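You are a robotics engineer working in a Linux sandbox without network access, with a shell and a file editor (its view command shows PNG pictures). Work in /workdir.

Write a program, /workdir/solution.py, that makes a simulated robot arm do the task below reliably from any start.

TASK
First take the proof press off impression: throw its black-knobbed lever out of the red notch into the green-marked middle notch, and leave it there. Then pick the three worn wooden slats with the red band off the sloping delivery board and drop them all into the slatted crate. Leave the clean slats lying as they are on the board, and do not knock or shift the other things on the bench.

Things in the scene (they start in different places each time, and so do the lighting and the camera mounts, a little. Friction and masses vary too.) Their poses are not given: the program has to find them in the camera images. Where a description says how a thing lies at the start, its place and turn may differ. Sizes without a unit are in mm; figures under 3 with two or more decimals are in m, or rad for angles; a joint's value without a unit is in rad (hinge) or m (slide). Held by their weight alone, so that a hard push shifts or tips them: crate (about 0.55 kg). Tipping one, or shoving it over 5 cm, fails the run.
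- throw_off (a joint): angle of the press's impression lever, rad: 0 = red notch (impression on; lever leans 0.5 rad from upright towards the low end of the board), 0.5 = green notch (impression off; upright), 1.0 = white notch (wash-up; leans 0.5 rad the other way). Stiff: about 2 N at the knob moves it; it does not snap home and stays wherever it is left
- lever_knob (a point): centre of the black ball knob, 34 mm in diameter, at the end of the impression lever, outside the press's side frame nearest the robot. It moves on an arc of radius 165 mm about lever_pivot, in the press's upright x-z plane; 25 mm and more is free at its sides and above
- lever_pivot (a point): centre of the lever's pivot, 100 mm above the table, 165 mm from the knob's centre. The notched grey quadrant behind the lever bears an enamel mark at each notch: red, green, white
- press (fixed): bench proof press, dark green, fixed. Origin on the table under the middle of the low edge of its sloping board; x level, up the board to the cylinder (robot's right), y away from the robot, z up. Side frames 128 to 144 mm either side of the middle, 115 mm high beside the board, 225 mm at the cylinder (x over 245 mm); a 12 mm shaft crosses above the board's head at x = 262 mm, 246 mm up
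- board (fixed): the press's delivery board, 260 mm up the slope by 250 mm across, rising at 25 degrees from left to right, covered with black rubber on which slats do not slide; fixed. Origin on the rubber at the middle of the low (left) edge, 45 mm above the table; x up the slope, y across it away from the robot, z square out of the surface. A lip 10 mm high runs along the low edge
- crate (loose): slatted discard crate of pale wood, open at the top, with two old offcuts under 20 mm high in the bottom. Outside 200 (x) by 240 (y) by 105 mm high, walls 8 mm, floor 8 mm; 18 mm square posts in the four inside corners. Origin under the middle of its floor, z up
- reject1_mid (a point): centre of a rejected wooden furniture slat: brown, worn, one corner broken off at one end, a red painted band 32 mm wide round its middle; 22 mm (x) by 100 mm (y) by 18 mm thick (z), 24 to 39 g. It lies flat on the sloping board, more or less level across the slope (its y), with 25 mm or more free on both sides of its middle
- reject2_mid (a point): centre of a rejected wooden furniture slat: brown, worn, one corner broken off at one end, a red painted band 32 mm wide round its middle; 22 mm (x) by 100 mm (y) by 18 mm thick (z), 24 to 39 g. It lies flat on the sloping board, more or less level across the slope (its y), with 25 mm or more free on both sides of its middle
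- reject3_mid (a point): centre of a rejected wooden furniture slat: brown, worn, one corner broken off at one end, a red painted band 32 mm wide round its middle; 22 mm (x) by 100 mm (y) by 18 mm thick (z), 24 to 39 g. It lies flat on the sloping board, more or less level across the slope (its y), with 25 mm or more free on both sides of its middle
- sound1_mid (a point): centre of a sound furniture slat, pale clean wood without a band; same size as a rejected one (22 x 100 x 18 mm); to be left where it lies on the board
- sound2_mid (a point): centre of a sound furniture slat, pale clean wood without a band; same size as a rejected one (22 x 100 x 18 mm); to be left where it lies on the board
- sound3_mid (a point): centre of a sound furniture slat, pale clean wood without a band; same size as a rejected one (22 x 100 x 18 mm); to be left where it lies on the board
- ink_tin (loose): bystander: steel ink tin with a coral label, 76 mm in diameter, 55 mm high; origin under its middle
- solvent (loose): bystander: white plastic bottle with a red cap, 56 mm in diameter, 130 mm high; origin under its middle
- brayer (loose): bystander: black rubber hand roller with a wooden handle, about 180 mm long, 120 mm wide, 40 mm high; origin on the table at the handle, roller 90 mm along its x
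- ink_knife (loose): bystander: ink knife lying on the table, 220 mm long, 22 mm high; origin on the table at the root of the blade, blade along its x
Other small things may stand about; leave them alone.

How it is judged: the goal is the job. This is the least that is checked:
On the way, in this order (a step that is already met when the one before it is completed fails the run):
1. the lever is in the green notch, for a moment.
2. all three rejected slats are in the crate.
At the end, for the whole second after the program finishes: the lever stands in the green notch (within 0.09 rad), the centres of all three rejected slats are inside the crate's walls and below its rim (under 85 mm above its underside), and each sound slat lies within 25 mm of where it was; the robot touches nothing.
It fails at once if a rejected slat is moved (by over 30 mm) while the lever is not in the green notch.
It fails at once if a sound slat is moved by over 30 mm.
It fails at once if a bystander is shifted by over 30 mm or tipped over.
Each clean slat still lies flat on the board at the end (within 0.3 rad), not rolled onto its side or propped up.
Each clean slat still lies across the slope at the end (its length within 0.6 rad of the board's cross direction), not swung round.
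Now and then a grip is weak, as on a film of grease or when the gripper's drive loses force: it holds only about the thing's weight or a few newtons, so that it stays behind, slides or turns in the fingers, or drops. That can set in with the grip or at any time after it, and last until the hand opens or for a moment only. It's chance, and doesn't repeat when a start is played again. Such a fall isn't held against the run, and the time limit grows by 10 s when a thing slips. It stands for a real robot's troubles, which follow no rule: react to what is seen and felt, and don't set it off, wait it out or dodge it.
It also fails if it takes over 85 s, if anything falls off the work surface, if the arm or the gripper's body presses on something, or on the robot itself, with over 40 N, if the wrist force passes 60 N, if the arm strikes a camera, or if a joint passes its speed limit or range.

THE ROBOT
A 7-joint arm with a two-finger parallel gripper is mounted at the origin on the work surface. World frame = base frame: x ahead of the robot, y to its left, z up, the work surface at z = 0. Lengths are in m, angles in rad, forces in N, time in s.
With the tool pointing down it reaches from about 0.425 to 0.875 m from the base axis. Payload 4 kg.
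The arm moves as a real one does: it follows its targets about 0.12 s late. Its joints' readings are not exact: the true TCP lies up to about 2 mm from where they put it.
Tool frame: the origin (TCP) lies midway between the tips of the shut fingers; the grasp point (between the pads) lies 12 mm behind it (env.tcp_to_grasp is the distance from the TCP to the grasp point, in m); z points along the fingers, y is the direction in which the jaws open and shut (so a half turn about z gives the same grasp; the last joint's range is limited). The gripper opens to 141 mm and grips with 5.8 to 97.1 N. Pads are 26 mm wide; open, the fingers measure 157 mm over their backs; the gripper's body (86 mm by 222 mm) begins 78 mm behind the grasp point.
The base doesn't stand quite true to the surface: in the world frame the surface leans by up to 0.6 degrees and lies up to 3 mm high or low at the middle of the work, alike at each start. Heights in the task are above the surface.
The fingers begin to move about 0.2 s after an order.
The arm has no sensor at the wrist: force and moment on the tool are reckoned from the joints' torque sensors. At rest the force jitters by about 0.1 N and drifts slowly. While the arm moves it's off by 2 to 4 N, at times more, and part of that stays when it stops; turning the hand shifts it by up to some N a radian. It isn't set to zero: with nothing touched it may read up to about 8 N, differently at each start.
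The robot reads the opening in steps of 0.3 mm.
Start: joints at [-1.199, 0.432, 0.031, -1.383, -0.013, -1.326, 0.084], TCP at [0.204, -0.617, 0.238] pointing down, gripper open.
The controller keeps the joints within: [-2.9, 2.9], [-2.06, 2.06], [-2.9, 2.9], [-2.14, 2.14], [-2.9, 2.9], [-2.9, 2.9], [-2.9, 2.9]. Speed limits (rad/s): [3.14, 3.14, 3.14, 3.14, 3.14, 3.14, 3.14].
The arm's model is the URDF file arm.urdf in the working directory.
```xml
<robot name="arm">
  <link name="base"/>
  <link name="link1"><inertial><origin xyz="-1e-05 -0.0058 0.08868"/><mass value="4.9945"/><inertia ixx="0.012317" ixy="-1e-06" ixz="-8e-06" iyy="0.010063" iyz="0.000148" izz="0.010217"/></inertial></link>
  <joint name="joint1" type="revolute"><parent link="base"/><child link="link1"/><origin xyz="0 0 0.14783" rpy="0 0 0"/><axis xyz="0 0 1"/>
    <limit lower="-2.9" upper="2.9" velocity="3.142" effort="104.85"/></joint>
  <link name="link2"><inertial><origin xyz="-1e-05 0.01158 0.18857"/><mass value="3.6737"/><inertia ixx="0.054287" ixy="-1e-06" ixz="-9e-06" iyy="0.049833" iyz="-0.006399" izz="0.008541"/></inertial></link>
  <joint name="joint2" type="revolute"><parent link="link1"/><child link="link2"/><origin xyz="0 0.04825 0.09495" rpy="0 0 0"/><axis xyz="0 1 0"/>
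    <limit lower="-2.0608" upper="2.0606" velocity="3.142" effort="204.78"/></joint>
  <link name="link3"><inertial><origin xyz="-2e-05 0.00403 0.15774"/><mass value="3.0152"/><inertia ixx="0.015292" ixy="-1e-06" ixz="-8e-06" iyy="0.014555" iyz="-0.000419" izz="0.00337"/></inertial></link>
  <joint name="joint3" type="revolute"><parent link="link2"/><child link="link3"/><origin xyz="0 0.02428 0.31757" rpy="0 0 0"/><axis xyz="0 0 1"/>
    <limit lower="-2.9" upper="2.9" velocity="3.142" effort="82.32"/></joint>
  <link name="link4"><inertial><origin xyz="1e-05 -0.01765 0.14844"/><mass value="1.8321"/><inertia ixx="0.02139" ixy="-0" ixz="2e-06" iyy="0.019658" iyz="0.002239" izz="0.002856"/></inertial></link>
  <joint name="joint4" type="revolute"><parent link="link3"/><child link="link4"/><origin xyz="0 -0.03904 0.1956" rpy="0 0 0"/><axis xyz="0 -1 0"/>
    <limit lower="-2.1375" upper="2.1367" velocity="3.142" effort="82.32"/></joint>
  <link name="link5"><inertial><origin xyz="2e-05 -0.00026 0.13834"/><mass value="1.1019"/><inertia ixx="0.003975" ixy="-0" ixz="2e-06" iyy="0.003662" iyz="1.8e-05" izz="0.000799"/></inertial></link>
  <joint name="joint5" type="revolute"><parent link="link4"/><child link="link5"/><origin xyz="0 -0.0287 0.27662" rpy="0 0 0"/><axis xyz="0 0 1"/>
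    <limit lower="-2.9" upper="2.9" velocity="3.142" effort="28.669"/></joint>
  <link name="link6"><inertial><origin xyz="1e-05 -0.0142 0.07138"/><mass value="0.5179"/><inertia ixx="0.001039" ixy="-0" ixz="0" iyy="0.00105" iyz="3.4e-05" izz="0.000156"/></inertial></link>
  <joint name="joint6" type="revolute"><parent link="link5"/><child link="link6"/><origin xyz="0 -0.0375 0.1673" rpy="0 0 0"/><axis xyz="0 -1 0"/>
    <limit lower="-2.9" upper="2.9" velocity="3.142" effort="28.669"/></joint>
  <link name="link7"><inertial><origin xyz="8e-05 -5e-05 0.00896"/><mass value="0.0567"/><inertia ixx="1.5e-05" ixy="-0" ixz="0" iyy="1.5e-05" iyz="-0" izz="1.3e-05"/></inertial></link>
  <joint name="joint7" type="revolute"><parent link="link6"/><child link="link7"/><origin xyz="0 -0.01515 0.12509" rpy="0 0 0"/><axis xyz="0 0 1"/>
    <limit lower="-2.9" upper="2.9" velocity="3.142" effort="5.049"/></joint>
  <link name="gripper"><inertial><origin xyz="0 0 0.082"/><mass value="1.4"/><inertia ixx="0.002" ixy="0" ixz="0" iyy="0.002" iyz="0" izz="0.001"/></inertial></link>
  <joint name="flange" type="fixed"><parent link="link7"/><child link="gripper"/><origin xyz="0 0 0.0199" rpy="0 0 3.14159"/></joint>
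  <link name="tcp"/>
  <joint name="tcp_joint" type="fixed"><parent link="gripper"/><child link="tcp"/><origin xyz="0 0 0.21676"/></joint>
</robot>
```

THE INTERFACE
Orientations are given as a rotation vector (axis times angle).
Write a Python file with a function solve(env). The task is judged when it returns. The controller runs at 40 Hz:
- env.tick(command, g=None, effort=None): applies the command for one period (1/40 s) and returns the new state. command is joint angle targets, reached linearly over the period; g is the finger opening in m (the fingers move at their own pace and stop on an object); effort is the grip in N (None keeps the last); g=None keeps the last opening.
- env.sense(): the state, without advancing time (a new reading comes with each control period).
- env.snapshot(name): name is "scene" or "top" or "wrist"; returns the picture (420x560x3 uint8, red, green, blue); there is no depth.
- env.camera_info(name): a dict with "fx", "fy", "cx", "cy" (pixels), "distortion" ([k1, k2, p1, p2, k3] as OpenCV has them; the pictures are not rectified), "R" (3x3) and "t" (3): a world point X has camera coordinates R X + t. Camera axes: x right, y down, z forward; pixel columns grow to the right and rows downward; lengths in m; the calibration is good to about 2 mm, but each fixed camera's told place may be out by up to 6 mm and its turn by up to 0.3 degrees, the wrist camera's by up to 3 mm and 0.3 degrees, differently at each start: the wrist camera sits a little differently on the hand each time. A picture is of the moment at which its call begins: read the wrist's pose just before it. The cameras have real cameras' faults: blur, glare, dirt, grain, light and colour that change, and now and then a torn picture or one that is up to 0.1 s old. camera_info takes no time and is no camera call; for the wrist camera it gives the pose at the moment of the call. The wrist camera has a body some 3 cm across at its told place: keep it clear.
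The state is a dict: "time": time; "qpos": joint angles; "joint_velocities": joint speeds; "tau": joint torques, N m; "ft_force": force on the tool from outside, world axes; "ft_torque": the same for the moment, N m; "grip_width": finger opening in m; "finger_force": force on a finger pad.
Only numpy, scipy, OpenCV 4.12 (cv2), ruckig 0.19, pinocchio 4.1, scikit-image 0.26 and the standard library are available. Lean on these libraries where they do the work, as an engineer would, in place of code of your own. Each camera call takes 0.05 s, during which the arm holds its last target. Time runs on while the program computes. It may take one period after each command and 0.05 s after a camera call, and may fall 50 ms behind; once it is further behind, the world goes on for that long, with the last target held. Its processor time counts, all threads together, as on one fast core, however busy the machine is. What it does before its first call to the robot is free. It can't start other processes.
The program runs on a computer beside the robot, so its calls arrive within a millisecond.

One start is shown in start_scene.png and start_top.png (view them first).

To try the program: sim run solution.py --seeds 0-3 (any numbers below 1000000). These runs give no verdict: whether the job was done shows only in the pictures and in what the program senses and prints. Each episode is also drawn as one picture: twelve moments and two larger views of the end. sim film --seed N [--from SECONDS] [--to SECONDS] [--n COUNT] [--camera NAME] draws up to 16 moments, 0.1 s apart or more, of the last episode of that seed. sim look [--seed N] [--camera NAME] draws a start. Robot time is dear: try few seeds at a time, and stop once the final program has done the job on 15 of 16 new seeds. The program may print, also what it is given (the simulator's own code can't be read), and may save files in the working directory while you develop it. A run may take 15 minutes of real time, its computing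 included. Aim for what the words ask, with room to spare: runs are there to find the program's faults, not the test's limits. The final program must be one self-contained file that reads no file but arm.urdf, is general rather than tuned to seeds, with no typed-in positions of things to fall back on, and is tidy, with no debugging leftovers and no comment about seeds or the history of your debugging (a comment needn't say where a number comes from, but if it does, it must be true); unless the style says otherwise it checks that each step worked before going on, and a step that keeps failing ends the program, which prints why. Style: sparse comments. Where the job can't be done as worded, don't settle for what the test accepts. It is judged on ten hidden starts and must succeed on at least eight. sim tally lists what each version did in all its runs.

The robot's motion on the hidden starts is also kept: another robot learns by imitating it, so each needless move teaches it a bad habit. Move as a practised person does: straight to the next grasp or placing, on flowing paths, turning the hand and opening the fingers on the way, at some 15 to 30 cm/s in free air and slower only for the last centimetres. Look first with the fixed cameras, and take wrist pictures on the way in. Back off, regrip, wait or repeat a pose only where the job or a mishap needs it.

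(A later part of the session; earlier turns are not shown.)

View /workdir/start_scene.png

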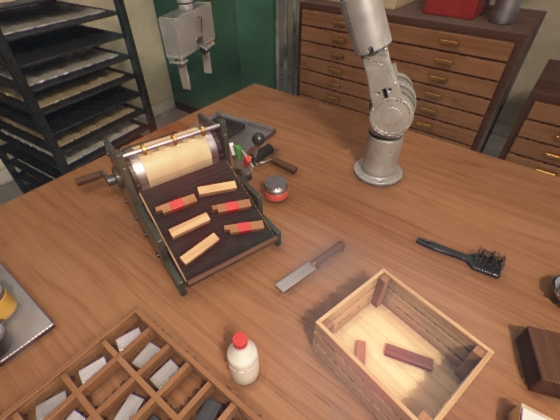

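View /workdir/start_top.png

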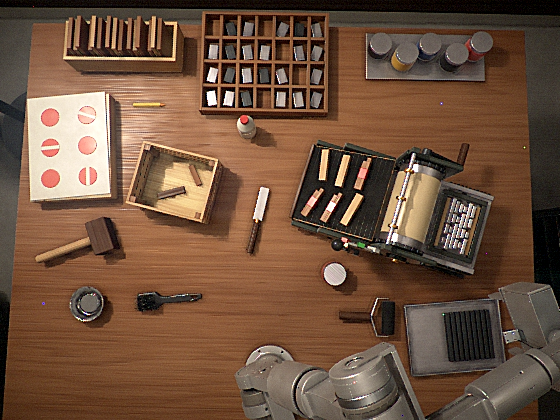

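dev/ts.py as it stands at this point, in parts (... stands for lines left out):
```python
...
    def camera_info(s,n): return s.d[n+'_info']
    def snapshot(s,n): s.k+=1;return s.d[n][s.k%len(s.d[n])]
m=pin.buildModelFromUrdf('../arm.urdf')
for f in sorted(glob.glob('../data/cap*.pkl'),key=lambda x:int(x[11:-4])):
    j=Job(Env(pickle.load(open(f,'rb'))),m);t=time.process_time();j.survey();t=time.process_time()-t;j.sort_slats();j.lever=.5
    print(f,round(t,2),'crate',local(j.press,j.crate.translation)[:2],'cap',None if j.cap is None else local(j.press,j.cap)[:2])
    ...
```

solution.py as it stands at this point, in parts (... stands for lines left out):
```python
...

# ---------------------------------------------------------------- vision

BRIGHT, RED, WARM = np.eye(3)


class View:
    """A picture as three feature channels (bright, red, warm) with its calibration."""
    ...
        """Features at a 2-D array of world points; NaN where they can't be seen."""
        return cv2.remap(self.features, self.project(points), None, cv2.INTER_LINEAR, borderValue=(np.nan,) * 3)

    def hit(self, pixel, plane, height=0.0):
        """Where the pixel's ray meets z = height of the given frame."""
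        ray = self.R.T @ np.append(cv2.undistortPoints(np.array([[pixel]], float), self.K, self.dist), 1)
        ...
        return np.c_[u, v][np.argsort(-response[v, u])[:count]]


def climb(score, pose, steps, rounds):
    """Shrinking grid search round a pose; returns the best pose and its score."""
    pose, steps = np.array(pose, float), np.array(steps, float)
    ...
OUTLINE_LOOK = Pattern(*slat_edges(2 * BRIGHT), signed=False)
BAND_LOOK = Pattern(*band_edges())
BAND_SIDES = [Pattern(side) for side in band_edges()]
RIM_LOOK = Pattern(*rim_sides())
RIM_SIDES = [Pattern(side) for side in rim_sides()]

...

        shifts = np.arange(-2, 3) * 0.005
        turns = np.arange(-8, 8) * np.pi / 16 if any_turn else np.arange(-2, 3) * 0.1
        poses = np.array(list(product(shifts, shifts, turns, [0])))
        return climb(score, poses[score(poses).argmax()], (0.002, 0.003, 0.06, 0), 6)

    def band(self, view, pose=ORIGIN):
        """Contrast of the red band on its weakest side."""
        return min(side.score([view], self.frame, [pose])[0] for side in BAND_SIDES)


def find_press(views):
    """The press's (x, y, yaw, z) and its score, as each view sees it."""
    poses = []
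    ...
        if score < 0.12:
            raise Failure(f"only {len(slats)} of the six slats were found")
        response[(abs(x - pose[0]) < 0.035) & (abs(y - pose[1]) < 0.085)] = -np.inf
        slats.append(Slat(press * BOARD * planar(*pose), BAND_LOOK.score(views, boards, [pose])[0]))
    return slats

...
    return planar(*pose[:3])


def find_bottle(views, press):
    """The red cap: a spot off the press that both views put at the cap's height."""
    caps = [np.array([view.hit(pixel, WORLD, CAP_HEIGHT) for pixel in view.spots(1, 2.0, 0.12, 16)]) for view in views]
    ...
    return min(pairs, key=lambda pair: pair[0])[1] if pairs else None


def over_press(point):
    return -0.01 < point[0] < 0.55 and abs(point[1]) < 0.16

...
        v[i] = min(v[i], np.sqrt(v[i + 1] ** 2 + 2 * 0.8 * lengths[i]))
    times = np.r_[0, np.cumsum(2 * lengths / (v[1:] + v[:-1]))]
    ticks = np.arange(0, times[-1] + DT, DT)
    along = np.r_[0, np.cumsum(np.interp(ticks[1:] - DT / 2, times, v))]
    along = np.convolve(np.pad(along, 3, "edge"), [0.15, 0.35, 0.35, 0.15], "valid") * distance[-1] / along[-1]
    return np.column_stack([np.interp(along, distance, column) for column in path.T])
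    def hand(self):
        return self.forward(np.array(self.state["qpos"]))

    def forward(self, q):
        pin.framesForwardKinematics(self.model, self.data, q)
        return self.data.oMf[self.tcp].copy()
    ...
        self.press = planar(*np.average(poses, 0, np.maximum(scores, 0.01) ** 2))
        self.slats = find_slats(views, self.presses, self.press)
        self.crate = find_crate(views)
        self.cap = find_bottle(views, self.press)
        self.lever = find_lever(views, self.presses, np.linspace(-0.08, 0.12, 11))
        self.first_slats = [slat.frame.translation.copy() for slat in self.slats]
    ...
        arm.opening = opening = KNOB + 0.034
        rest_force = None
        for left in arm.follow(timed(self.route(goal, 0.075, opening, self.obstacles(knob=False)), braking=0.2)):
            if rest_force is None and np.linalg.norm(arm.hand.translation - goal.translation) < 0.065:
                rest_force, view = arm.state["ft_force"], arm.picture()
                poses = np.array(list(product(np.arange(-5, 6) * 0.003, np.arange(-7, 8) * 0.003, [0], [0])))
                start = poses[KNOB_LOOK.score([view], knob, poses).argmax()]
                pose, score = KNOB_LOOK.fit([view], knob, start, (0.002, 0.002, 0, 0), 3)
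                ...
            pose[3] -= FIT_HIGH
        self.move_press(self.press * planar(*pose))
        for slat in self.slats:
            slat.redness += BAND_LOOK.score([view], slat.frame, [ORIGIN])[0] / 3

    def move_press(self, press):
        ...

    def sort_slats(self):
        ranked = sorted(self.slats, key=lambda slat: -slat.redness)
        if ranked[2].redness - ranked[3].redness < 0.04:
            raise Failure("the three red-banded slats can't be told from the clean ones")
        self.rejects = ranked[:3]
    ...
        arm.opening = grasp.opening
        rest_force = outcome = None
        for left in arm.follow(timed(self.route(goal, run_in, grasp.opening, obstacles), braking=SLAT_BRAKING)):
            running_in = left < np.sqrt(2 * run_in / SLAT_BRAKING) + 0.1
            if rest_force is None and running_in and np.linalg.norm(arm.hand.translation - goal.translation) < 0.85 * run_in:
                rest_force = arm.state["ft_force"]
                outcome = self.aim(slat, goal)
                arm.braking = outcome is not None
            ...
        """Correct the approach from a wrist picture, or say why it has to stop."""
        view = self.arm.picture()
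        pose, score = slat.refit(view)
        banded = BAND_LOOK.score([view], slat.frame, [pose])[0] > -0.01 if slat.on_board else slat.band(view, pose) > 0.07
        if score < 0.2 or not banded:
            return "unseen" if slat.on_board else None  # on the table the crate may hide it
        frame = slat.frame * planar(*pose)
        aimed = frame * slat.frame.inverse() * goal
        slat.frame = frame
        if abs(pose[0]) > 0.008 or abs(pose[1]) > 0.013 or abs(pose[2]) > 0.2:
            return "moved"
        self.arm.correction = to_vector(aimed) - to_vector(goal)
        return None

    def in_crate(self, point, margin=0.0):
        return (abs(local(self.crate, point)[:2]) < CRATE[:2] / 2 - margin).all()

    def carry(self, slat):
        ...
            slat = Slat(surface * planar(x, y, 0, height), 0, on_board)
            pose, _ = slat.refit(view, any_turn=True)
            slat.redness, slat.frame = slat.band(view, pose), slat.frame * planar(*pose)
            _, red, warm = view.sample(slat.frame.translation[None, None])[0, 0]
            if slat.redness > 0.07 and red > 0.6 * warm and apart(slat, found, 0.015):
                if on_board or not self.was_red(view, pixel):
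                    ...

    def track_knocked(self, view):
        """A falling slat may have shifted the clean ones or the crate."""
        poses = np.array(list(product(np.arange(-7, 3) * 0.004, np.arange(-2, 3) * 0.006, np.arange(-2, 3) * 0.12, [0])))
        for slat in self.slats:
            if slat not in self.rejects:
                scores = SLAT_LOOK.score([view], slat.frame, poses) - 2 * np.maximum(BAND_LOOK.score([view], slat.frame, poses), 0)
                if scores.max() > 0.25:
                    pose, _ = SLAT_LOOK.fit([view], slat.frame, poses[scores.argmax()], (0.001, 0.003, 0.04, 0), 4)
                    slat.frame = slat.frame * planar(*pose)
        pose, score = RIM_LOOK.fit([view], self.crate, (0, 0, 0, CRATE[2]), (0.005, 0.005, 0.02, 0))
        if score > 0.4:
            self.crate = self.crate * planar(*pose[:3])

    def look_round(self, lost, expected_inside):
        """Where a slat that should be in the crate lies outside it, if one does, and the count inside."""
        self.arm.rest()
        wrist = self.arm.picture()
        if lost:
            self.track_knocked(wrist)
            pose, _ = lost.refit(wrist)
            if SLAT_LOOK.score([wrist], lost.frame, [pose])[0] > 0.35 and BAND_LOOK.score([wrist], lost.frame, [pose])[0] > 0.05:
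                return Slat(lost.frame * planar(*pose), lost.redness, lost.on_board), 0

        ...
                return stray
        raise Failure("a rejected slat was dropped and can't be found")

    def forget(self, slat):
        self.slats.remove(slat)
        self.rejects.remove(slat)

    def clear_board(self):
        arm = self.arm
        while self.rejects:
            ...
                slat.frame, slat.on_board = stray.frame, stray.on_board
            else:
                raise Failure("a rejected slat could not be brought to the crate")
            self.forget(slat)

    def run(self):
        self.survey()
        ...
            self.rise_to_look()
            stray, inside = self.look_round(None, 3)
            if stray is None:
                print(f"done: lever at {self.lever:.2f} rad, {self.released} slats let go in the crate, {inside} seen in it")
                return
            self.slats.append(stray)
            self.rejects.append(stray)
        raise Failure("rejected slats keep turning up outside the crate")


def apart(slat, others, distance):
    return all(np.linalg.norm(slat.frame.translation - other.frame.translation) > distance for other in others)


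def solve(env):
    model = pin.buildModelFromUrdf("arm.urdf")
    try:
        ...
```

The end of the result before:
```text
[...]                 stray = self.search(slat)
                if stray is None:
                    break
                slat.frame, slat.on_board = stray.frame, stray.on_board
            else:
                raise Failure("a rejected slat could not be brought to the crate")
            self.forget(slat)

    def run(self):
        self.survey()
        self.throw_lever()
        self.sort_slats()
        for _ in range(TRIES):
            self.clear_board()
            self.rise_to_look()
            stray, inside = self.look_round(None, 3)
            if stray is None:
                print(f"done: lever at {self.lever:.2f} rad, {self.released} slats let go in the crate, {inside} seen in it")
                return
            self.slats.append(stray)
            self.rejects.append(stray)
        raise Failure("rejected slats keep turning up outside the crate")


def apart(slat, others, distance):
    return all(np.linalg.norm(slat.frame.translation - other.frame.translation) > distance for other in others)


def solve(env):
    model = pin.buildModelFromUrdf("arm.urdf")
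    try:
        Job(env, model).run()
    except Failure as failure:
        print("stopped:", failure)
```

```bash
cd /workdir/dev; cat > ts3.py <<'E'
exec(open('ts.py').read().split("for f in sorted")[0])
def pat(w,x):
    return Pattern(*[(line((k,s*.002,0),(k,s*.011,0),4),line((k,s*.022,0),(k,s*.036,0),4),w) for k in x for s in(-1,1)])
Ps=dict(cur=BAND_LOOK,ends=pat(RED,(-.006,0,.006)),wide=pat(RED,(-.012,-.006,0,.006,.012)),wb=pat(RED-.5*BRIGHT,(-.012,-.006,0,.006,.012)))
R={k:[] for k in Ps};N=[]
for f in sorted(glob.glob('../data/cap*.pkl'),key=lambda x:int(x[11:-4])):
    j=Job(Env(pickle.load(open(f,'rb'))),m);j.survey();j.sort_slats();N.append(f[11:-4])
    for k,p in Ps.items():
        v=[p.score(j.first_views,[q*j.press.inverse()*s.frame for q in j.presses],[ORIGIN])[0] for s in j.slats];y=np.array([s in j.rejects for s in j.slats]);v=np.array(v)
        R[k].append((v[y].min(),v[~y].max()))
for k,r in R.items():
    r=np.array(r);g=r[:,0]-r[:,1];o=np.argsort(g)[:6];print(k,[N[i] for i in o],g[o],'clean max',r[:,1].max(),r[:,1].std(),'rej min',r[:,0].min())
E
OMP_NUM_THREADS=1 python3 ts3.py
```

```text
cur ['103', '118', '9', '14', '122', '12'] [0.048 0.053 0.117 0.123 0.166 0.178] clean max -0.020493907647716185 0.02640604918041728 rej min -0.021562434003491823
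ends ['122', '118', '14', '109', '131', '103'] [0.179 0.179 0.208 0.21  0.213 0.217] clean max 0.019327038197974343 0.005211122397628879 rej min 0.18026806956702396
wide ['118', '122', '109', '14', '103', '131'] [0.197 0.199 0.224 0.238 0.24  0.242] clean max 0.015705319050220226 0.0044110838661166225 rej min 0.20805728407464796
wb ['122', '118', '131', '12', '103', '11'] [0.15  0.18  0.196 0.199 0.226 0.228] clean max 0.019290637607688864 0.006120259220644896 rej min 0.16333221258388173
```

```bash
cd /workdir; python3 - <<'E'
s=open('solution.py').read()
def rep(a,b):
    global s
    assert s.count(a)==1,(a,s.count(a))
    s=s.replace(a,b)
def cut(a,b,new):
    global s
    i=s.index(a);j=s.index(b,i);s=s[:i]+new+s[j:]
rep('''RIM_LOOK =''','''STRIPE_LOOK = Pattern(*[(line((x, s * 0.002, 0), (x, s * 0.011, 0), 4), line((x, s * 0.022, 0), (x, s * 0.036, 0), 4), RED)
                        for x in np.arange(-2, 3) * 0.006 for s in (-1, 1)])
RIM_LOOK =''')
rep("BAND_LOOK.score(views, boards, [pose])[0]","STRIPE_LOOK.score(views, boards, [pose])[0]")
rep("slat.redness += BAND_LOOK.score([view], slat.frame, [ORIGIN])[0] / 3","slat.redness += slat.stripe(view) / 3")
rep("ranked[3].redness < 0.04","ranked[3].redness < 0.05")
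rep('''    def band(self, view, pose=ORIGIN):''','''    def stripe(self, view, pose=ORIGIN):
        """How much redder the middle is than the slat's own wood."""
        return STRIPE_LOOK.score([view], self.frame, [pose])[0]

    def band(self, view, pose):''')
cut("        banded = BAND_LOOK","        aimed =",'''        frame = slat.frame * planar(*pose)
        if slat.on_board:
            glare = view.at(frame.translation)[0] > WHITE
            if score < 0.2 or not (glare or slat.stripe(view, pose) > 0.025):
                return "unseen"
        elif slat.band(view, pose) < 0.07:
            return None  # on the table the crate may hide it
''')
rep("BRIGHT, RED, WARM = np.eye(3)\n","BRIGHT, RED, WARM = np.eye(3)\nWHITE = 1.4             # brightness above which colours wash out\n")
rep('''    def hit(self''','''    def at(self, point):
        return self.sample(point[None, None])[0, 0]

    def hit(self''')
rep("view.sample(slat.frame.translation[None, None])[0, 0]","view.at(slat.frame.translation)")
cut("        poses = np.array(list(product(np.arange(-7, 3)","        pose, score = RIM_LOOK.fit([view], self.crate",'''        poses = pose_grid(np.arange(-7, 3) * 0.004, np.arange(-2, 3) * 0.006, np.arange(-2, 3) * 0.12)
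        for slat in self.slats:
            if slat in self.rejects:
                continue
            scores = SLAT_LOOK.score([view], slat.frame, poses) - 2 * abs(STRIPE_LOOK.score([view], slat.frame, poses))
            if scores.max() > 0.25:
                pose, _ = SLAT_LOOK.fit([view], slat.frame, poses[scores.argmax()], (0.001, 0.003, 0.04, 0), 4)
                slat.frame = slat.frame * planar(*pose)
''')
rep("and BAND_LOOK.score([wrist], lost.frame, [pose])[0] > 0.05:","and lost.stripe(wrist, pose) > 0.05:")
rep("np.array(list(product(np.arange(-5, 6) * 0.003, np.arange(-7, 8) * 0.003, [0], [0])))","pose_grid(np.arange(-5, 6) * 0.003, np.arange(-7, 8) * 0.003, [0])")
rep("np.array(list(product(shifts, shifts, turns, [0])))","pose_grid(shifts, shifts, turns)")
rep("def climb(","def pose_grid(xs, ys, yaws):\n    return np.array(list(product(xs, ys, yaws, [0])))\n\n\ndef climb(")
cut("def find_bottle","def over_press",'''def find_bottle(views, press, crate):
    """The cap: the reddest spot off the press and the crate that both views put at the cap's height."""
    spots = [[view.hit(pixel, WORLD, CAP_HEIGHT) for pixel in view.spots(1, 2.0, 0.12, 16)] for view in views]
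    pairs = [(a, b) for a, b in product(*spots)
             if np.linalg.norm(a - b) < 0.03 and not over_press(local(press, a)) and not over_crate(local(crate, a))]
    if not pairs:
        return None
    return np.mean(max(pairs, key=lambda pair: sum(view.at(point)[1] for view, point in zip(views, pair))), 0)


def over_crate(point):
    return (abs(point[:2]) < CRATE[:2] / 2).all()


''')
rep("find_bottle(views, self.press)","find_bottle(views, self.press, self.crate)")
rep('''    def in_crate(self, point, margin=0.0):
        return (abs(local(self.crate, point)[:2]) < CRATE[:2] / 2 - margin).all()''','''    def in_crate(self, point):
        return over_crate(local(self.crate, point))''')
rep("np.cumsum(np.interp(ticks[1:] - DT / 2, times, v))","np.cumsum(np.interp(ticks[1:] - DT / 2, times, v) + 1e-9)")
rep('''            running_in = left < np.sqrt(2 * run_in / SLAT_BRAKING) + 0.1
            if rest_force is None and running_in and np.linalg.norm(arm.hand.translation - goal.translation) < 0.85 * run_in:
''','''            running_in = left < np.sqrt(2 * run_in / SLAT_BRAKING) + 0.1
            if rest_force is None and running_in and arm.distance_to(goal) < 0.85 * run_in:
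''')
s=s.replace("np.linalg.norm(arm.hand.translation - goal.translation)","arm.distance_to(goal)")
rep('''    def forward(self, q):''','''    def distance_to(self, goal):
        return np.linalg.norm(self.hand.translation - goal.translation)

    def forward(self, q):''')
rep('''                print(f"done: lever at {self.lever:.2f} rad, {self.released} slats let go in the crate, {inside} seen in it")
''','''                print(f"done: lever at {self.lever:.2f} rad, {self.released} slats let go in the crate, "
                      f"{inside} red bands seen in it")
''')
rep('''            self.forget(slat)
''','''            self.slats.remove(slat)
            self.rejects.remove(slat)
''')
cut("    def forget","    def clear_board","")
i=s.index("def apart(");j=s.index("def solve(");ap=s[i:j];s=s[:i]+s[j:]
rep("def find_press(",ap+"def find_press(")
open('solution.py','w').write(s)
E
cd dev; OMP_NUM_THREADS=1 python3 ts2.py | awk '{print $1,$(NF>0?9:1),$10,$0}' | grep -o '^[0-9]*\|red [-0-9. ]*\|cap [^l]*' | paste - - - | tail -40; cd ..; awk 'length>125{print FILENAME":"FNR": "length}' solution.py; sed -n '1,/^class Job/p' solution.py
```

```text
12	red 0.01 0.26 	cap [-0.281  0.023] 
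13	red 0.01 0.27 	cap [-0.087  0.184] 
14	red 0.01 0.25 	cap [-0.115  0.171] 
15	red 0.00 0.38 	cap [-0.079  0.136] 
100	red 0.00 0.45 	cap [-0.085  0.155] 
101	red -0.00 0.43 	cap [-0.163  0.137] 
102	red 0.00 0.43 	cap [-0.155  0.141] 
103	red 0.00 0.24 	cap [-0.047  0.243] 
104	red 0.02 0.43 	cap [-0.157  0.162] 
105	red 0.01 0.29 	cap [-0.047  0.219] 
106	red -0.00 0.28 	cap [-0.219  0.116] 
107	red 0.00 0.32 	cap [0.    0.203] 
108	red 0.00 0.37 	cap [-0.178  0.14 ] 
109	red 0.01 0.23 	cap [-0.15   0.179] 
110	red 0.00 0.43 	cap [-0.122  0.12 ] 
111	red 0.01 0.49 	cap [-0.125  0.163] 
112	red 0.01 0.41 	cap [-0.105  0.124] 
113	red 0.01 0.34 	cap [-0.104  0.217] 
114	red 0.00 0.30 	cap [-0.058  0.186] 
115	red 0.01 0.35 	cap [-0.185  0.131] 
116	red 0.01 0.35 	cap [0.024 0.204] 
117	red 0.00 0.50 	cap [-0.192  0.177] 
118	red 0.01 0.21 	cap [-0.077  0.16 ] 
119	red 0.00 0.34 	cap [-0.177  0.109] 
120	red 0.01 0.49 	cap [-0.297  0.108] 
121	red 0.00 0.47 	cap [-0.182  0.204] 
122	red 0.01 0.21 	cap [0.001 0.251] 
123	red 0.01 0.28 	cap [-0.258  0.107] 
124	red 0.00 0.35 	cap [-0.213  0.172] 
125	red 0.00 0.28 	cap [-0.061  0.208] 
126	red 0.00 0.36 	cap [-0.074  0.182] 
127	red 0.01 0.35 	cap [-0.11   0.139] 
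128	red -0.00 0.41 	cap [0.009 0.213] 
129	red -0.00 0.49 	cap [-0.211  0.15 ] 
130	red 0.00 0.34 	cap [-0.079  0.15 ] 
131	red -0.00 0.24 	cap [-0.103  0.133] 
132	red 0.01 0.27 	cap [-0.158  0.185] 
133	red 0.01 0.45 	cap [-0.174  0.091] 
134	red 0.01 0.35 	cap [-0.181  0.17 ] 
135	red 0.00 0.42 	cap [-0.121  0.143] 
solution.py:452: 127
solution.py:564: 129
"""Throw the proof press off impression, then move the red-banded slats to the crate."""
from dataclasses import dataclass
from itertools import product

import cv2
import numpy as np
import pinocchio as pin

cv2.setNumThreads(1)

DT = 1 / 40
EX, EY, EZ = np.eye(3)
DOWN = np.diag([1.0, -1.0, -1.0])

# Press frame
SLOPE = np.radians(25)
BOARD = pin.SE3(pin.exp3(-SLOPE * EY), 0.045 * EZ)
BOARD_LENGTH, BOARD_HALF = 0.26, 0.125
PIVOT = np.array([0.205, -0.170, 0.100])
LEVER, KNOB, GREEN_NOTCH = 0.165, 0.034, 0.5
GREEN_MARK = np.array([0.205, -0.148, 0.178])
RED_MARK = np.array([0.160, -0.148, 0.176])
SHAFT = np.array([0.262, 0.0, 0.246])
FIT_HIGH = 0.003        # the wrist fit puts the board about this much higher than the fingers feel it

SLAT = np.array([0.022, 0.100, 0.018])
CRATE = np.array([0.200, 0.240, 0.105])
CAP_HEIGHT, BOTTLE_RADIUS = 0.122, 0.028

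SHOULDER, WRIST_BEHIND = 0.243 * EZ, 0.362
REACH = 0.505, 0.93     # shoulder to wrist, with the elbow off its limit
PAD_HALF, FINGER = 0.013, 0.008
TIP_HEIGHT = 0.006      # fingertips above the surface a slat lies on
APPROACH = 0.095        # straight run-in to a slat
DROP_HEIGHT = 0.075
LOOK_HEIGHT = 0.21
FREE_SPEED = 0.30
SLAT_BRAKING = 0.18
KNOB_GRIP, SLAT_GRIP = 8.0, 25.0
BUMP_FORCE, JAM_FORCE = 10.0, 24.0
TRIES = 6


class Failure(Exception):
    pass


def planar(x, y, yaw, z=0.0):
    return pin.SE3(pin.exp3(yaw * EZ), np.array([x, y, z], float))


def place(frame, points):
    return np.asarray(points) @ frame.rotation.T + frame.translation


def local(frame, points):
    return (np.asarray(points) - frame.translation) @ frame.rotation


def line(a, b, count):
    return np.linspace(np.array(a, float), np.array(b, float), count)


def circle(radius, count):
    turn = np.linspace(0, 2 * np.pi, count, endpoint=False)
    return radius * np.c_[np.cos(turn), np.sin(turn), np.zeros(count)]


def knob_at(angle):
    """The knob's frame in the press's, z along the lever."""
    return pin.SE3(pin.exp3((angle - GREEN_NOTCH) * EY), PIVOT) * planar(0, 0, 0, LEVER)


# ---------------------------------------------------------------- vision

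BRIGHT, RED, WARM = np.eye(3)
WHITE = 1.4             # brightness above which colours wash out


class View:
    """A picture as three feature channels (bright, red, warm) with its calibration."""

    def __init__(self, image, info, blur=0.8):
        self.R, self.t, self.dist = info["R"], info["t"], np.asarray(info["distortion"], float)
        self.K = np.array([[info["fx"], 0, info["cx"]], [0, info["fy"], info["cy"]], [0, 0, 1]])
        self.centre = -self.R.T @ self.t
        gain = np.float32(np.clip(110 / (np.median(image[:250:6, ::6].mean(2)) + 1), 1, 6))
        r, g, b = cv2.split(cv2.GaussianBlur(gain * image, (0, 0), blur))
        total = r + g + b + 200
        self.features = cv2.merge([np.log(total / 200), 3 * (r - 2 * g + b) / total, 3 * (r - b) / total])

    def project(self, points):
        x, y, z = (points.reshape(-1, 3) @ self.R.T + self.t).astype(np.float32).T
        z = np.maximum(z, 0.02)
        x, y = np.clip(x / z, -1.4, 1.4), np.clip(y / z, -1.4, 1.4)
        k1, k2, p1, p2, k3 = self.dist.tolist()
        r2 = x * x + y * y
        radial = 1 + r2 * (k1 + r2 * (k2 + r2 * k3))
        u = self.K[0, 0] * (x * radial + 2 * p1 * x * y + p2 * (r2 + 2 * x * x)) + self.K[0, 2]
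        v = self.K[1, 1] * (y * radial + 2 * p2 * x * y + p1 * (r2 + 2 * y * y)) + self.K[1, 2]
        return np.stack([u, v], -1).astype(np.float32).reshape(*points.shape[:-1], 2)

    def sample(self, points):
        """Features at a 2-D array of world points; NaN where they can't be seen."""
        return cv2.remap(self.features, self.project(points), None, cv2.INTER_LINEAR, borderValue=(np.nan,) * 3)

    def at(self, point):
        return self.sample(point[None, None])[0, 0]

    def hit(self, pixel, plane, height=0.0):
        """Where the pixel's ray meets z = height of the given frame."""
        ray = self.R.T @ np.append(cv2.undistortPoints(np.array([[pixel]], float), self.K, self.dist), 1)
        above = local(plane, self.centre)[2] - height
        return self.centre - ray * above / (ray @ plane.rotation[:, 2])

    def spots(self, sign, size, least, count):
        """Pixels of the reddest (sign 1) or greenest (sign -1) spots, strongest first."""
        red = np.nan_to_num(sign * self.features[..., 1])
        response = cv2.GaussianBlur(red, (0, 0), size) - cv2.blur(red, (int(10 * size) | 1,) * 2)
        peak = cv2.dilate(response, np.ones((int(5 * size) | 1,) * 2, np.uint8))
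        v, u = np.nonzero((response == peak) & (response > least))
        return np.c_[u, v][np.argsort(-response[v, u])[:count]]


def pose_grid(xs, ys, yaws):
    return np.array(list(product(xs, ys, yaws, [0])))


def climb(score, pose, steps, rounds):
    """Shrinking grid search round a pose; returns the best pose and its score."""
    pose, steps = np.array(pose, float), np.array(steps, float)
    moves = np.array(list(product(*[(0, -1, 1) if step else (0,) for step in steps])))
    for _ in range(rounds):
        scores = score(pose + moves * steps)
        pose += moves[scores.argmax()] * steps
        steps *= 0.65
    return pose, scores.max()


class Pattern:
    """Pairs of points on a thing, each with the feature by which the first outshines the second."""

    def __init__(self, *groups, signed=True):
        self.signed = signed
        rows = [np.broadcast_arrays(*map(np.atleast_2d, group)) for group in groups]
        first, second, self.weights = (np.vstack(column) for column in zip(*rows))
        self.points = np.vstack([first, second])

    def score(self, views, base, poses):
        """Mean contrast for each (x, y, yaw, z) in the base frame, or for one base frame per view."""
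        x, y, yaw, z = np.asarray(poses, float).T[:, :, None]
        px, py, pz = self.points.T
        cos, sin = np.cos(yaw), np.sin(yaw)
        points = np.stack([x + cos * px - sin * py, y + sin * px + cos * py, z + pz], -1)
        total = 0
        for view, frame in zip(views, base if isinstance(base, list) else [base] * len(views)):
            first, second = np.split(view.sample(place(frame, points)), 2, axis=1)
            contrast = np.nan_to_num(np.tanh(np.einsum("pnc,nc->pn", first - second, self.weights)))
            total += (contrast if self.signed else abs(contrast)).mean(1)
        return total / len(views)

    def fit(self, views, base, pose, steps, rounds=8):
        return climb(lambda poses: self.score(views, base, poses), pose, steps, rounds)

    def scan(self, views, frames, xs, ys, yaws, height):
        """Best response and its yaw over a square grid, for a flat pattern."""
        grid = np.stack(np.broadcast_arrays(xs[None], ys[:, None], height), -1)
        flat = 0
        for view, frame in zip(views, frames):
            image = view.sample(place(frame, grid))
            flat += np.where(np.isnan(image), np.nanmean(image, (0, 1)), image)
        weights = np.vstack([self.weights, -self.weights])
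        cell = xs[1] - xs[0]
        reach = int(np.linalg.norm(self.points[:, :2], axis=1).max() / cell) + 1
        responses = np.zeros((len(yaws), len(ys), len(xs)), np.float32)
        for response, yaw in zip(responses, yaws):
            u, v = np.rint(place(planar(0, 0, yaw), self.points)[:, :2] / cell).astype(int).T + reach
            kernel = np.zeros((2 * reach + 1, 2 * reach + 1, 3), np.float32)
            np.add.at(kernel, (v, u), weights)
            for channel in np.flatnonzero(self.weights.any(0)):
                response += cv2.filter2D(flat[..., channel], -1, kernel[..., channel])
        return responses.max(0), yaws[responses.argmax(0)]


def edge(points, inward, weight):
    return points + inward, points - inward, weight


def ridge(points, aside, weight):
    return np.vstack([points, points]), np.vstack([points + aside, points - aside]), weight


def press_pattern():
    up = BOARD.rotation[:, 0]
    groups = [(GREEN_MARK + circle(0.003, 16), GREEN_MARK + circle(0.016, 16), -RED),
              (RED_MARK + circle(0.003, 8), RED_MARK + circle(0.016, 8), RED),
              ridge(SHAFT + line(-0.065 * EY, -0.013 * EY, 6), 0.011 * EX, -2 * WARM),
              ridge(SHAFT + line(0.013 * EY, 0.065 * EY, 6), 0.011 * EX, -2 * WARM),
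              edge(place(BOARD, line((-0.002, -0.11, 0.01), (-0.002, 0.11, 0.01), 16)), 0.005 * up, -BRIGHT - WARM)]
    for y in (-0.078, 0.0, 0.078):
        groups.append(ridge(SHAFT + y * EY + line(-0.003 * EX, 0.003 * EX, 3), 0.011 * EY, 2 * WARM))
    for side in (-1, 1):
        strip = place(BOARD, line((0.02, side * 0.1235, 0), (0.25, side * 0.1235, 0), 8))
        groups.append(ridge(strip, 0.006 * EY, BRIGHT + WARM))
    return Pattern(*groups)


def slat_edges(weight):
    groups = []
    for side in (-1, 1):
        groups.append(edge(line((side * 0.0115, -0.045, 0), (side * 0.0115, 0.045, 0), 16), -side * 0.005 * EX, weight))
        groups.append(edge(line((-0.006, side * 0.05, 0), (0.006, side * 0.05, 0), 4), -side * 0.005 * EY, weight))
    return groups


def band_edges():
    groups = []
    for side in (-1, 1):
        groups.append(edge(line((side * 0.0115, -0.012, 0), (side * 0.0115, 0.012, 0), 7), -side * 0.005 * EX, RED))
        groups.append(edge(line((-0.007, side * 0.016, 0), (0.007, side * 0.016, 0), 7), -side * 0.005 * EY, RED))
    return groups


def rim_sides():
    x, y = CRATE[:2] / 2 - 0.004
    pale = 2 * BRIGHT - 3 * RED
    return ([ridge(line((s * x, -y, 0), (s * x, y, 0), 30), 0.010 * EX, pale) for s in (-1, 1)]
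            + [ridge(line((-x, s * y, 0), (x, s * y, 0), 25), 0.010 * EY, pale) for s in (-1, 1)])


WORLD = pin.SE3.Identity()
ORIGIN = (0, 0, 0, 0)
PRESS_LOOK = press_pattern()
KNOB_LOOK = Pattern((circle(0.0135, 32), circle(0.0205, 32), -BRIGHT - WARM))
SLAT_LOOK = Pattern(*slat_edges(BRIGHT))
OUTLINE_LOOK = Pattern(*slat_edges(2 * BRIGHT), signed=False)
BAND_LOOK = Pattern(*band_edges())
BAND_SIDES = [Pattern(side) for side in band_edges()]
STRIPE_LOOK = Pattern(*[(line((x, s * 0.002, 0), (x, s * 0.011, 0), 4), line((x, s * 0.022, 0), (x, s * 0.036, 0), 4), RED)
                        for x in np.arange(-2, 3) * 0.006 for s in (-1, 1)])
RIM_LOOK = Pattern(*rim_sides())
RIM_SIDES = [Pattern(side) for side in rim_sides()]


@dataclass(eq=False)
class Slat:
    frame: pin.SE3
    redness: float
    on_board: bool = True

    def refit(self, view, any_turn=False):
        """The slat's offset (x, y, yaw, 0) from its believed frame, and how well it shows there."""
        outline = SLAT_LOOK if self.on_board else OUTLINE_LOOK

        def score(poses):
            return outline.score([view], self.frame, poses) + BAND_LOOK.score([view], self.frame, poses)

        shifts = np.arange(-2, 3) * 0.005
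        turns = np.arange(-8, 8) * np.pi / 16 if any_turn else np.arange(-2, 3) * 0.1
        poses = pose_grid(shifts, shifts, turns)
        return climb(score, poses[score(poses).argmax()], (0.002, 0.003, 0.06, 0), 6)

    def stripe(self, view, pose=ORIGIN):
        """How much redder the middle is than the slat's own wood."""
        return STRIPE_LOOK.score([view], self.frame, [pose])[0]

    def band(self, view, pose):
        """Contrast of the red band on its weakest side."""
        return min(side.score([view], self.frame, [pose])[0] for side in BAND_SIDES)


def apart(slat, others, distance):
    return all(np.linalg.norm(slat.frame.translation - other.frame.translation) > distance for other in others)


def find_press(views):
    """The press's (x, y, yaw, z) and its score, as each view sees it."""
    poses = []
    for view in views:
        for pixel in view.spots(-1, 1.5, 0.05, 4):
            mark = view.hit(pixel, WORLD, GREEN_MARK[2])
            for yaw in np.arange(-0.9, 0.9, 0.025) - np.pi / 2:
                poses.append([*(mark - place(planar(0, 0, yaw), GREEN_MARK))[:2], yaw, 0])
    if not poses:
        raise Failure("the press's green mark is not in view")
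    starts = np.array(poses)[np.argsort(-PRESS_LOOK.score(views, WORLD, poses))[:3]]
    fits = [max((PRESS_LOOK.fit([view], WORLD, start, (0.005, 0.005, 0.02, 0)) for start in starts),
                key=lambda fit: fit[1]) for view in views]
    if max(score for _, score in fits) < 0.2:
        raise Failure("the press was not found")
    return fits


def find_lever(views, presses, angles):
    return max(angles, key=lambda a: KNOB_LOOK.score(views, [press * knob_at(a) for press in presses], [ORIGIN])[0])


def find_slats(views, presses, press):
    boards = [frame * BOARD for frame in presses]
    xs, ys = np.arange(-0.03, 0.28, 0.002), np.arange(-0.14, 0.14, 0.002)
    response, yaws = SLAT_LOOK.scan(views, boards, xs, ys, np.arange(-0.6, 0.61, 0.1), SLAT[2] / 2)
    x, y = np.meshgrid(xs, ys)
    response[(x < 0.012) | (x > BOARD_LENGTH - 0.03) | (abs(y) > BOARD_HALF - 0.04)] = -np.inf
    slats = []
    for _ in range(6):
        peak = np.unravel_index(response.argmax(), response.shape)
        start = x[peak], y[peak], yaws[peak], SLAT[2] / 2
        pose, score = SLAT_LOOK.fit(views, boards, start, (0.002, 0.004, 0.05, 0), 6)
        if score < 0.12:
            raise Failure(f"only {len(slats)} of the six slats were found")
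        response[(abs(x - pose[0]) < 0.035) & (abs(y - pose[1]) < 0.085)] = -np.inf
        slats.append(Slat(press * BOARD * planar(*pose), STRIPE_LOOK.score(views, boards, [pose])[0]))
< truncated lines 355-360 >
... np.pi / 2, 0.07)
    response, yaws = RIM_LOOK.scan(views, [WORLD] * len(views), xs, ys, turns, CRATE[2])
    found = []
    for _ in range(6):
        row, column = np.unravel_index(response.argmax(), response.shape)
        response[max(row - 5, 0):row + 6, max(column - 5, 0):column + 6] = -np.inf
        start = xs[column], ys[row], yaws[row, column], CRATE[2]
        poses = [RIM_LOOK.fit([view], WORLD, start, (0.006, 0.006, 0.025, 0), 5)[0] for view in views]
        sides = np.array([[side.score([view], WORLD, [pose])[0] for side in RIM_SIDES]
                          for view, pose in zip(views, poses)])
        score = np.sqrt(np.maximum(sides, 0)).mean(1).prod()
        found.append((score, np.average(poses, 0, np.maximum(sides.mean(1), 0.01))))
    score, pose = max(found, key=lambda fit: fit[0])
    if score < 0.12:
        raise Failure("the crate was not found")
    return planar(*pose[:3])


def find_bottle(views, press, crate):
    """The cap: the reddest spot off the press and the crate that both views put at the cap's height."""
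    spots = [[view.hit(pixel, WORLD, CAP_HEIGHT) for pixel in view.spots(1, 2.0, 0.12, 16)] for view in views]
    pairs = [(a, b) for a, b in product(*spots)
             if np.linalg.norm(a - b) < 0.03 and not over_press(local(press, a)) and not over_crate(local(crate, a))]
    if not pairs:
        return None
    return np.mean(max(pairs, key=lambda pair: sum(view.at(point)[1] for view, point in zip(views, pair))), 0)


def over_crate(point):
    return (abs(point[:2]) < CRATE[:2] / 2).all()


def over_press(point):
    return -0.01 < point[0] < 0.55 and abs(point[1]) < 0.16


# ---------------------------------------------------------------- clearances

def balls(points, radius):
    points = np.reshape(points, (-1, 3))
    return np.c_[points, np.full(len(points), radius)]


def moved(frame, obstacles):
    return np.c_[place(frame, obstacles[:, :3]), obstacles[:, 3]]


def outline(x, y, z, spacing):
    corners = np.array([(-x, -y, z), (x, -y, z), (x, y, z), (-x, y, z), (-x, -y, z)])
    return np.vstack([line(a, b, int(np.linalg.norm(b - a) / spacing) + 2)[1:] for a, b in zip(corners, corners[1:])])


def press_obstacles():
    parts = [balls(SHAFT + line(-0.13 * EY, 0.13 * EY, 14), 0.014),
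             balls(line((0.31, -0.11, 0.162), (0.31, 0.11, 0.162), 8), 0.072),
             balls(line((0.15, -0.15, 0.175), (0.26, -0.15, 0.175), 8), 0.015),
             balls(place(BOARD, line((-0.004, -0.125, 0.006), (-0.004, 0.125, 0.006), 20)), 0.004),
             balls(place(BOARD, [(x, y, 0) for x in np.linspace(0.02, 0.26, 7) for y in np.linspace(-0.1, 0.1, 5)]), 0)]
    profile = [(0, 0.06), (0.07, 0.065), (0.08, 0.107), (0.24, 0.107), (0.253, 0.255), (0.28, 0.255), (0.39, 0.217)]
    for y, (a, b) in product((-0.136, 0.136), zip(profile, profile[1:])):
        count = int(np.hypot(a[0] - b[0], a[1] - b[1]) / 0.02) + 2
        parts.append(balls(line((a[0], y, a[1]), (b[0], y, b[1]), count), 0.008))
    return np.vstack(parts)


PRESS_SOLID = press_obstacles()
CRATE_SOLID = np.vstack([balls(outline(*CRATE[:2] / 2 - 0.004, z, 0.016), 0.007) for z in (0.02, 0.06, CRATE[2] - 0.004)])
SLAT_SOLID = balls(outline(*SLAT / 2, 0.012), 0)


BODY_BOXES = np.array([(0, 0, -0.150, 0.043, 0.111, 0.061), (0.072, 0, -0.197, 0.02, 0.02, 0.02)])


def hand_boxes(opening, loaded):
    """Centres and half sizes, in the tool frame, of the body, camera, fingers and load."""
    fingers = [(0, side * (opening / 2 + 0.006), -0.045, PAD_HALF, 0.006, 0.045) for side in (-1, 1)]
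    load = [(0, 0, 0, 0.06, opening / 2 + 0.01, 0.02)] if loaded else []
    return np.vstack([BODY_BOXES, *fingers, *load])


def clearance(hands, boxes, obstacles):
    """Least distance from the obstacles to the boxes, negative where they overlap."""
    points = np.concatenate([local(hand, obstacles[:, :3]) for hand in hands])
    radii = np.tile(obstacles[:, 3], len(hands))
    near = (abs(points[:, 0]) < 0.2) & (abs(points[:, 1]) < 0.22) & (points[:, 2] < 0.11)
    beyond = abs(points[near, None] - boxes[:, :3]) - boxes[:, 3:]
    distance = np.linalg.norm(np.maximum(beyond, 0), axis=2) + np.minimum(beyond.max(2), 0)
    return (distance.min(1) - radii[near]).min(initial=1.0)


def out_of_reach(hand):
    span = np.linalg.norm(hand.act(-WRIST_BEHIND * EZ) - SHOULDER)
    return max(REACH[0] - span, span - REACH[1], 0)


def hand_over(frame, tilt, lean):
    """Fingers down the frame's z and jaws along its x, then tilted about y and leant about x."""
    return frame * pin.SE3(pin.exp3(tilt * EY) @ pin.exp3(lean * EX) @ pin.exp3(np.pi / 2 * EZ) @ DOWN, np.zeros(3))


@dataclass
class Grasp:
    hand: pin.SE3
    opening: float
    width: float


def grasp_options():
    """(cost, lengthwise, slide, tilt, lean), the plainest grasp first."""
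    holds = [(0.1 * abs(slide), False, slide) for slide in np.arange(-4, 5) * 0.013]
    holds += [(0.005 + 0.3 * abs(slide), True, slide) for slide in (0, -0.008, 0.008)]
    tilts, leans = np.radians(np.arange(-15, 16, 5)), np.radians(np.arange(-30, 31, 10))
    return sorted((cost + 0.06 * tilt ** 2 + 0.012 * lean ** 2, lengthwise, slide, tilt, lean)
                  for (cost, lengthwise, slide), tilt, lean in product(holds, tilts, leans)
                  if not (lengthwise and abs(tilt) > 0.01))


GRASP_OPTIONS = grasp_options()


def plan_grasp(slat, obstacles, blocked):
    """The plainest grasp that leaves room for the fingers and the body."""
    frame = slat.frame
    if frame.rotation[:, 1] @ frame.translation < 0:
        frame = frame * planar(0, 0, np.pi)
    quarter = np.copysign(np.pi / 2, -frame.rotation[:, 0] @ frame.translation)
    obstacles = obstacles[np.linalg.norm(obstacles[:, :3] - frame.translation, axis=1) < 0.27]
    radius = obstacles[:, 3]
    least, best = np.inf, None
    for cost, lengthwise, slide, tilt, lean in GRASP_OPTIONS:
        if cost >= least:
            break
        width = SLAT[1] if lengthwise else SLAT[0]
        rise = max(TIP_HEIGHT, 0.003 + (width / 2 + 0.016) * abs(np.sin(tilt)) + PAD_HALF * abs(np.sin(lean)) / 2)
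        spot = frame * planar(0, 0, quarter * lengthwise) * planar((rise - 0.012) * np.tan(tilt), slide, 0, rise - SLAT[2] / 2)
        hand = hand_over(spot, tilt, lean)
        x, y, z = local(hand, obstacles[:, :3]).T
        beside = (abs(x) < PAD_HALF + 0.003 + radius) & (z < 0.002 + radius) & (z > -0.09)
        gaps = np.array([(side * y - radius)[beside & (side * y > 0)].min(initial=1.0) - width / 2 for side in (-1, 1)])
        cost += max(0.021 - gaps.min(), 0) + 2 * max(FINGER + 0.002 - gaps.min(), 0) + 3 * out_of_reach(hand)
        cost += 0.008 * sum(np.linalg.norm(hand.translation - other.hand.translation) < 0.016 and other.width == width
                            for other in blocked)
        if cost >= least:
            continue
        play = np.clip((gaps - FINGER) / 2, 0.002, 0.011)
        play = np.minimum(play, play.min() if play.min() > 0.006 else 0.009)
        hand = hand * planar(0, (play[1] - play[0]) / 2, 0)
        room = clearance([hand, backed(hand, 0.04)], BODY_BOXES, obstacles)
        cost += 2 * max(0.013 - room, 0)
        if cost < least:
            least, best = cost, Grasp(hand, width + play.sum(), width)
    return best


# ---------------------------------------------------------------- motion

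def backed(hand, distance):
    return hand * planar(0, 0, 0, -distance)


def to_vector(hand):
    return np.r_[hand.translation, pin.log3(hand.rotation @ DOWN)]


def to_hand(vector):
    return pin.SE3(pin.exp3(vector[3:]) @ DOWN, vector[:3].copy())


def ease(u):
    u = np.clip(u, 0, 1)
    return u * u * (3 - 2 * u)


def arch(start, goal, run_out, run_in, boxes, obstacles):
    """Straight out along the fingers, over in one curve that clears the obstacles, and straight in."""
    a, b = to_vector(backed(start, run_out)), to_vector(backed(goal, run_in))
    reach = min(0.3 * np.linalg.norm(b[:3] - a[:3]), 0.07)
    fall = np.clip((a[2] - b[2]) / 0.15, -0.5, 0.5)
    u = np.linspace(0, 1, 61)[:, None]
    best = None
    for extra in (0, 0.03, 0.06, 0.10, 0.15):
        c = b[:3] - reach * (1 + fall) * goal.rotation[:, 2] + extra * EZ
        d = a[:3] - reach * (1 - fall) * start.rotation[:, 2] if run_out else (a[:3] + c) / 2
        points = (1 - u) ** 3 * a[:3] + 3 * u * (1 - u) ** 2 * (d + extra * EZ) + 3 * u * u * (1 - u) * c + u ** 3 * b[:3]
        curve = np.c_[points, a[3:] + ease(u) * (b[3:] - a[3:])]
        room = clearance([to_hand(vector) for vector in curve[5:-4:3]], boxes, obstacles)
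        if best is None or room > best[0] + 0.003:
            best = room, curve
        if room > 0.012:
            break
    lead = [line(to_vector(start), a, 12)[:-1]] if run_out else []
    return np.vstack([*lead, best[1], line(b, to_vector(goal), 25)[1:]])


def timed(path, speed=FREE_SPEED, braking=0.6):
    """One pose per control period, within limits on speed, turning and acceleration."""
    moves = np.diff(path, axis=0) * np.repeat([1, 0.22], 3)
    lengths = np.linalg.norm(moves, axis=1) + 1e-9
    bend = np.linalg.norm(np.diff(moves / lengths[:, None], axis=0), axis=1) / (lengths[1:] + lengths[:-1]) * 2
    distance = np.r_[0, np.cumsum(lengths)]
    v = np.r_[0, np.clip(np.sqrt(1.0 / (bend + 1e-6)), 0.06, speed), 0]
    v = np.minimum(v, np.sqrt(2 * braking * (distance[-1] - distance)))
    for i in range(1, len(v)):
        v[i] = min(v[i], np.sqrt(v[i - 1] ** 2 + 2 * 0.8 * lengths[i - 1]))
    for i in reversed(range(len(v) - 1)):
        v[i] = min(v[i], np.sqrt(v[i + 1] ** 2 + 2 * 0.8 * lengths[i]))
    times = np.r_[0, np.cumsum(2 * lengths / (v[1:] + v[:-1]))]
    ticks = np.arange(0, times[-1] + DT, DT)
    along = np.r_[0, np.cumsum(np.interp(ticks[1:] - DT / 2, times, v) + 1e-9)]
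    along = np.convolve(np.pad(along, 3, "edge"), [0.15, 0.35, 0.35, 0.15], "valid") * distance[-1] / along[-1]
    return np.column_stack([np.interp(along, distance, column) for column in path.T])


class Arm:
    def __init__(self, env, model):
        self.env, self.model, self.data = env, model, model.createData()
        self.tcp = model.getFrameId("tcp")
        self.state = env.sense()
        self.q = np.array(self.state["qpos"])
        self.target = self.forward(self.q)
        self.opening, self.effort = self.width, SLAT_GRIP
        self.correction, self.braking, self.jammed = np.zeros(6), False, False

    @property
    def width(self):
        return self.state["grip_width"]

    @property
    def hand(self):
        return self.forward(np.array(self.state["qpos"]))

    def distance_to(self, goal):
        return np.linalg.norm(self.hand.translation - goal.translation)

    def forward(self, q):
        pin.framesForwardKinematics(self.model, self.data, q)
        return self.data.oMf[self.tcp].copy()

    def step(self, target=None):
        if target is not None:
            self.target, q = target, self.q.copy()
            for _ in range(3):
                hand = self.forward(q)
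                error = np.r_[target.translation - hand.translation, pin.log3(target.rotation @ hand.rotation.T)]
                jacobian = pin.computeFrameJacobian(self.model, self.data, q, self.tcp, pin.LOCAL_WORLD_ALIGNED)
                posture = -0.01 * q[2] * np.eye(7)[2]
                q += posture + jacobian.T @ np.linalg.solve(jacobian @ jacobian.T + 1e-4 * np.eye(6), error - jacobian @ posture)
                q = np.clip(q, self.model.lowerPositionLimit + 0.03, self.model.upperPositionLimit - 0.03)
            self.q += (q - self.q) / max(1, abs(q - self.q).max() / (2.0 * DT))
        self.state = self.env.tick(self.q, self.opening, self.effort)

    def follow(self, poses):
        """Yields the time left after each period. Meanwhile a caller may set correction or braking."""
        self.correction, self.braking, self.jammed = np.zeros(6), False, False
        clock, rate, blend, end = 0.0, 1.0, 0.0, len(poses) - 1
        rest_force = self.state["ft_force"]
        while clock < end and rate > 0:
            rate -= 0.125 * self.braking
            clock = min(clock + rate, end)
            blend += 0.1 * self.correction.any()
            i = min(int(clock), end - 1)
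            self.step(to_hand(poses[i] + (clock - i) * (poses[i + 1] - poses[i]) + ease(blend) * self.correction))
            if np.linalg.norm(self.state["ft_force"] - rest_force) > JAM_FORCE:
                self.give_way()
                return
            yield (end - clock) * DT

    def give_way(self):
        print("the hand met something and gave way")
        self.jammed = True
        target = backed(self.hand, 0.003)
        for _ in range(8):
            self.step(target)

    def go(self, goal):
        path = line(to_vector(self.target), to_vector(goal), 30)
        if np.linalg.norm(path[-1] - path[0]) > 0.005:
            for _ in self.follow(timed(path)):
                pass

    def wait(self, done, limit):
        deadline = self.state["time"] + limit
        while not done() and self.state["time"] < deadline:
            self.step()

    def rest(self):
        self.wait(lambda: abs(self.state["joint_velocities"]).max() < 0.01, 0.4)

    def close(self, effort):
        self.opening, self.effort = 0.0, effort

    def wait_closed(self, width):
        """Whether the fingers came to rest on something of about this width."""
        before, widths = self.width, []

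        def stopped():
            widths.append(self.width)
            moved_in = self.width < before - 0.002 or self.state["finger_force"] > 3
            return moved_in and len(widths) > 2 and widths[-3] - self.width < 0.0007

        self.wait(stopped, 1.2)
        return width - 0.006 < self.width < width + 0.004

    def release(self, opening):
        self.opening = opening
        self.wait(lambda: self.width > opening - 0.008, 1.0)

    def pushed_back(self, rest_force):
        return (rest_force - self.state["ft_force"]) @ self.target.rotation[:, 2] > BUMP_FORCE

    def picture(self):
        """A wrist view, with the hand's own parts blanked out."""
        hand, info, width = self.hand, self.env.camera_info("wrist"), self.width
        view = View(self.env.snapshot("wrist")[:280], info, 1.6)
        hidden = np.zeros(view.features.shape[:2], np.uint8)
        fingers = [product((-0.014, 0.014), (side * (width / 2 - 0.002), side * (width / 2 + 0.013)), (-0.09, 0.002))
                   for side in (-1, 1)]
        body = product((-0.04, 0.014), (-0.16, 0.16), (-0.09, -0.066))
        for corners in (*fingers, body):
            pixels = view.project(place(hand, list(corners)))
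            cv2.fillConvexPoly(hidden, cv2.convexHull(np.rint(pixels).astype(np.int32)), 1)
        view.features[hidden > 0] = np.nan
        return view


# ---------------------------------------------------------------- the job

class Job:
```

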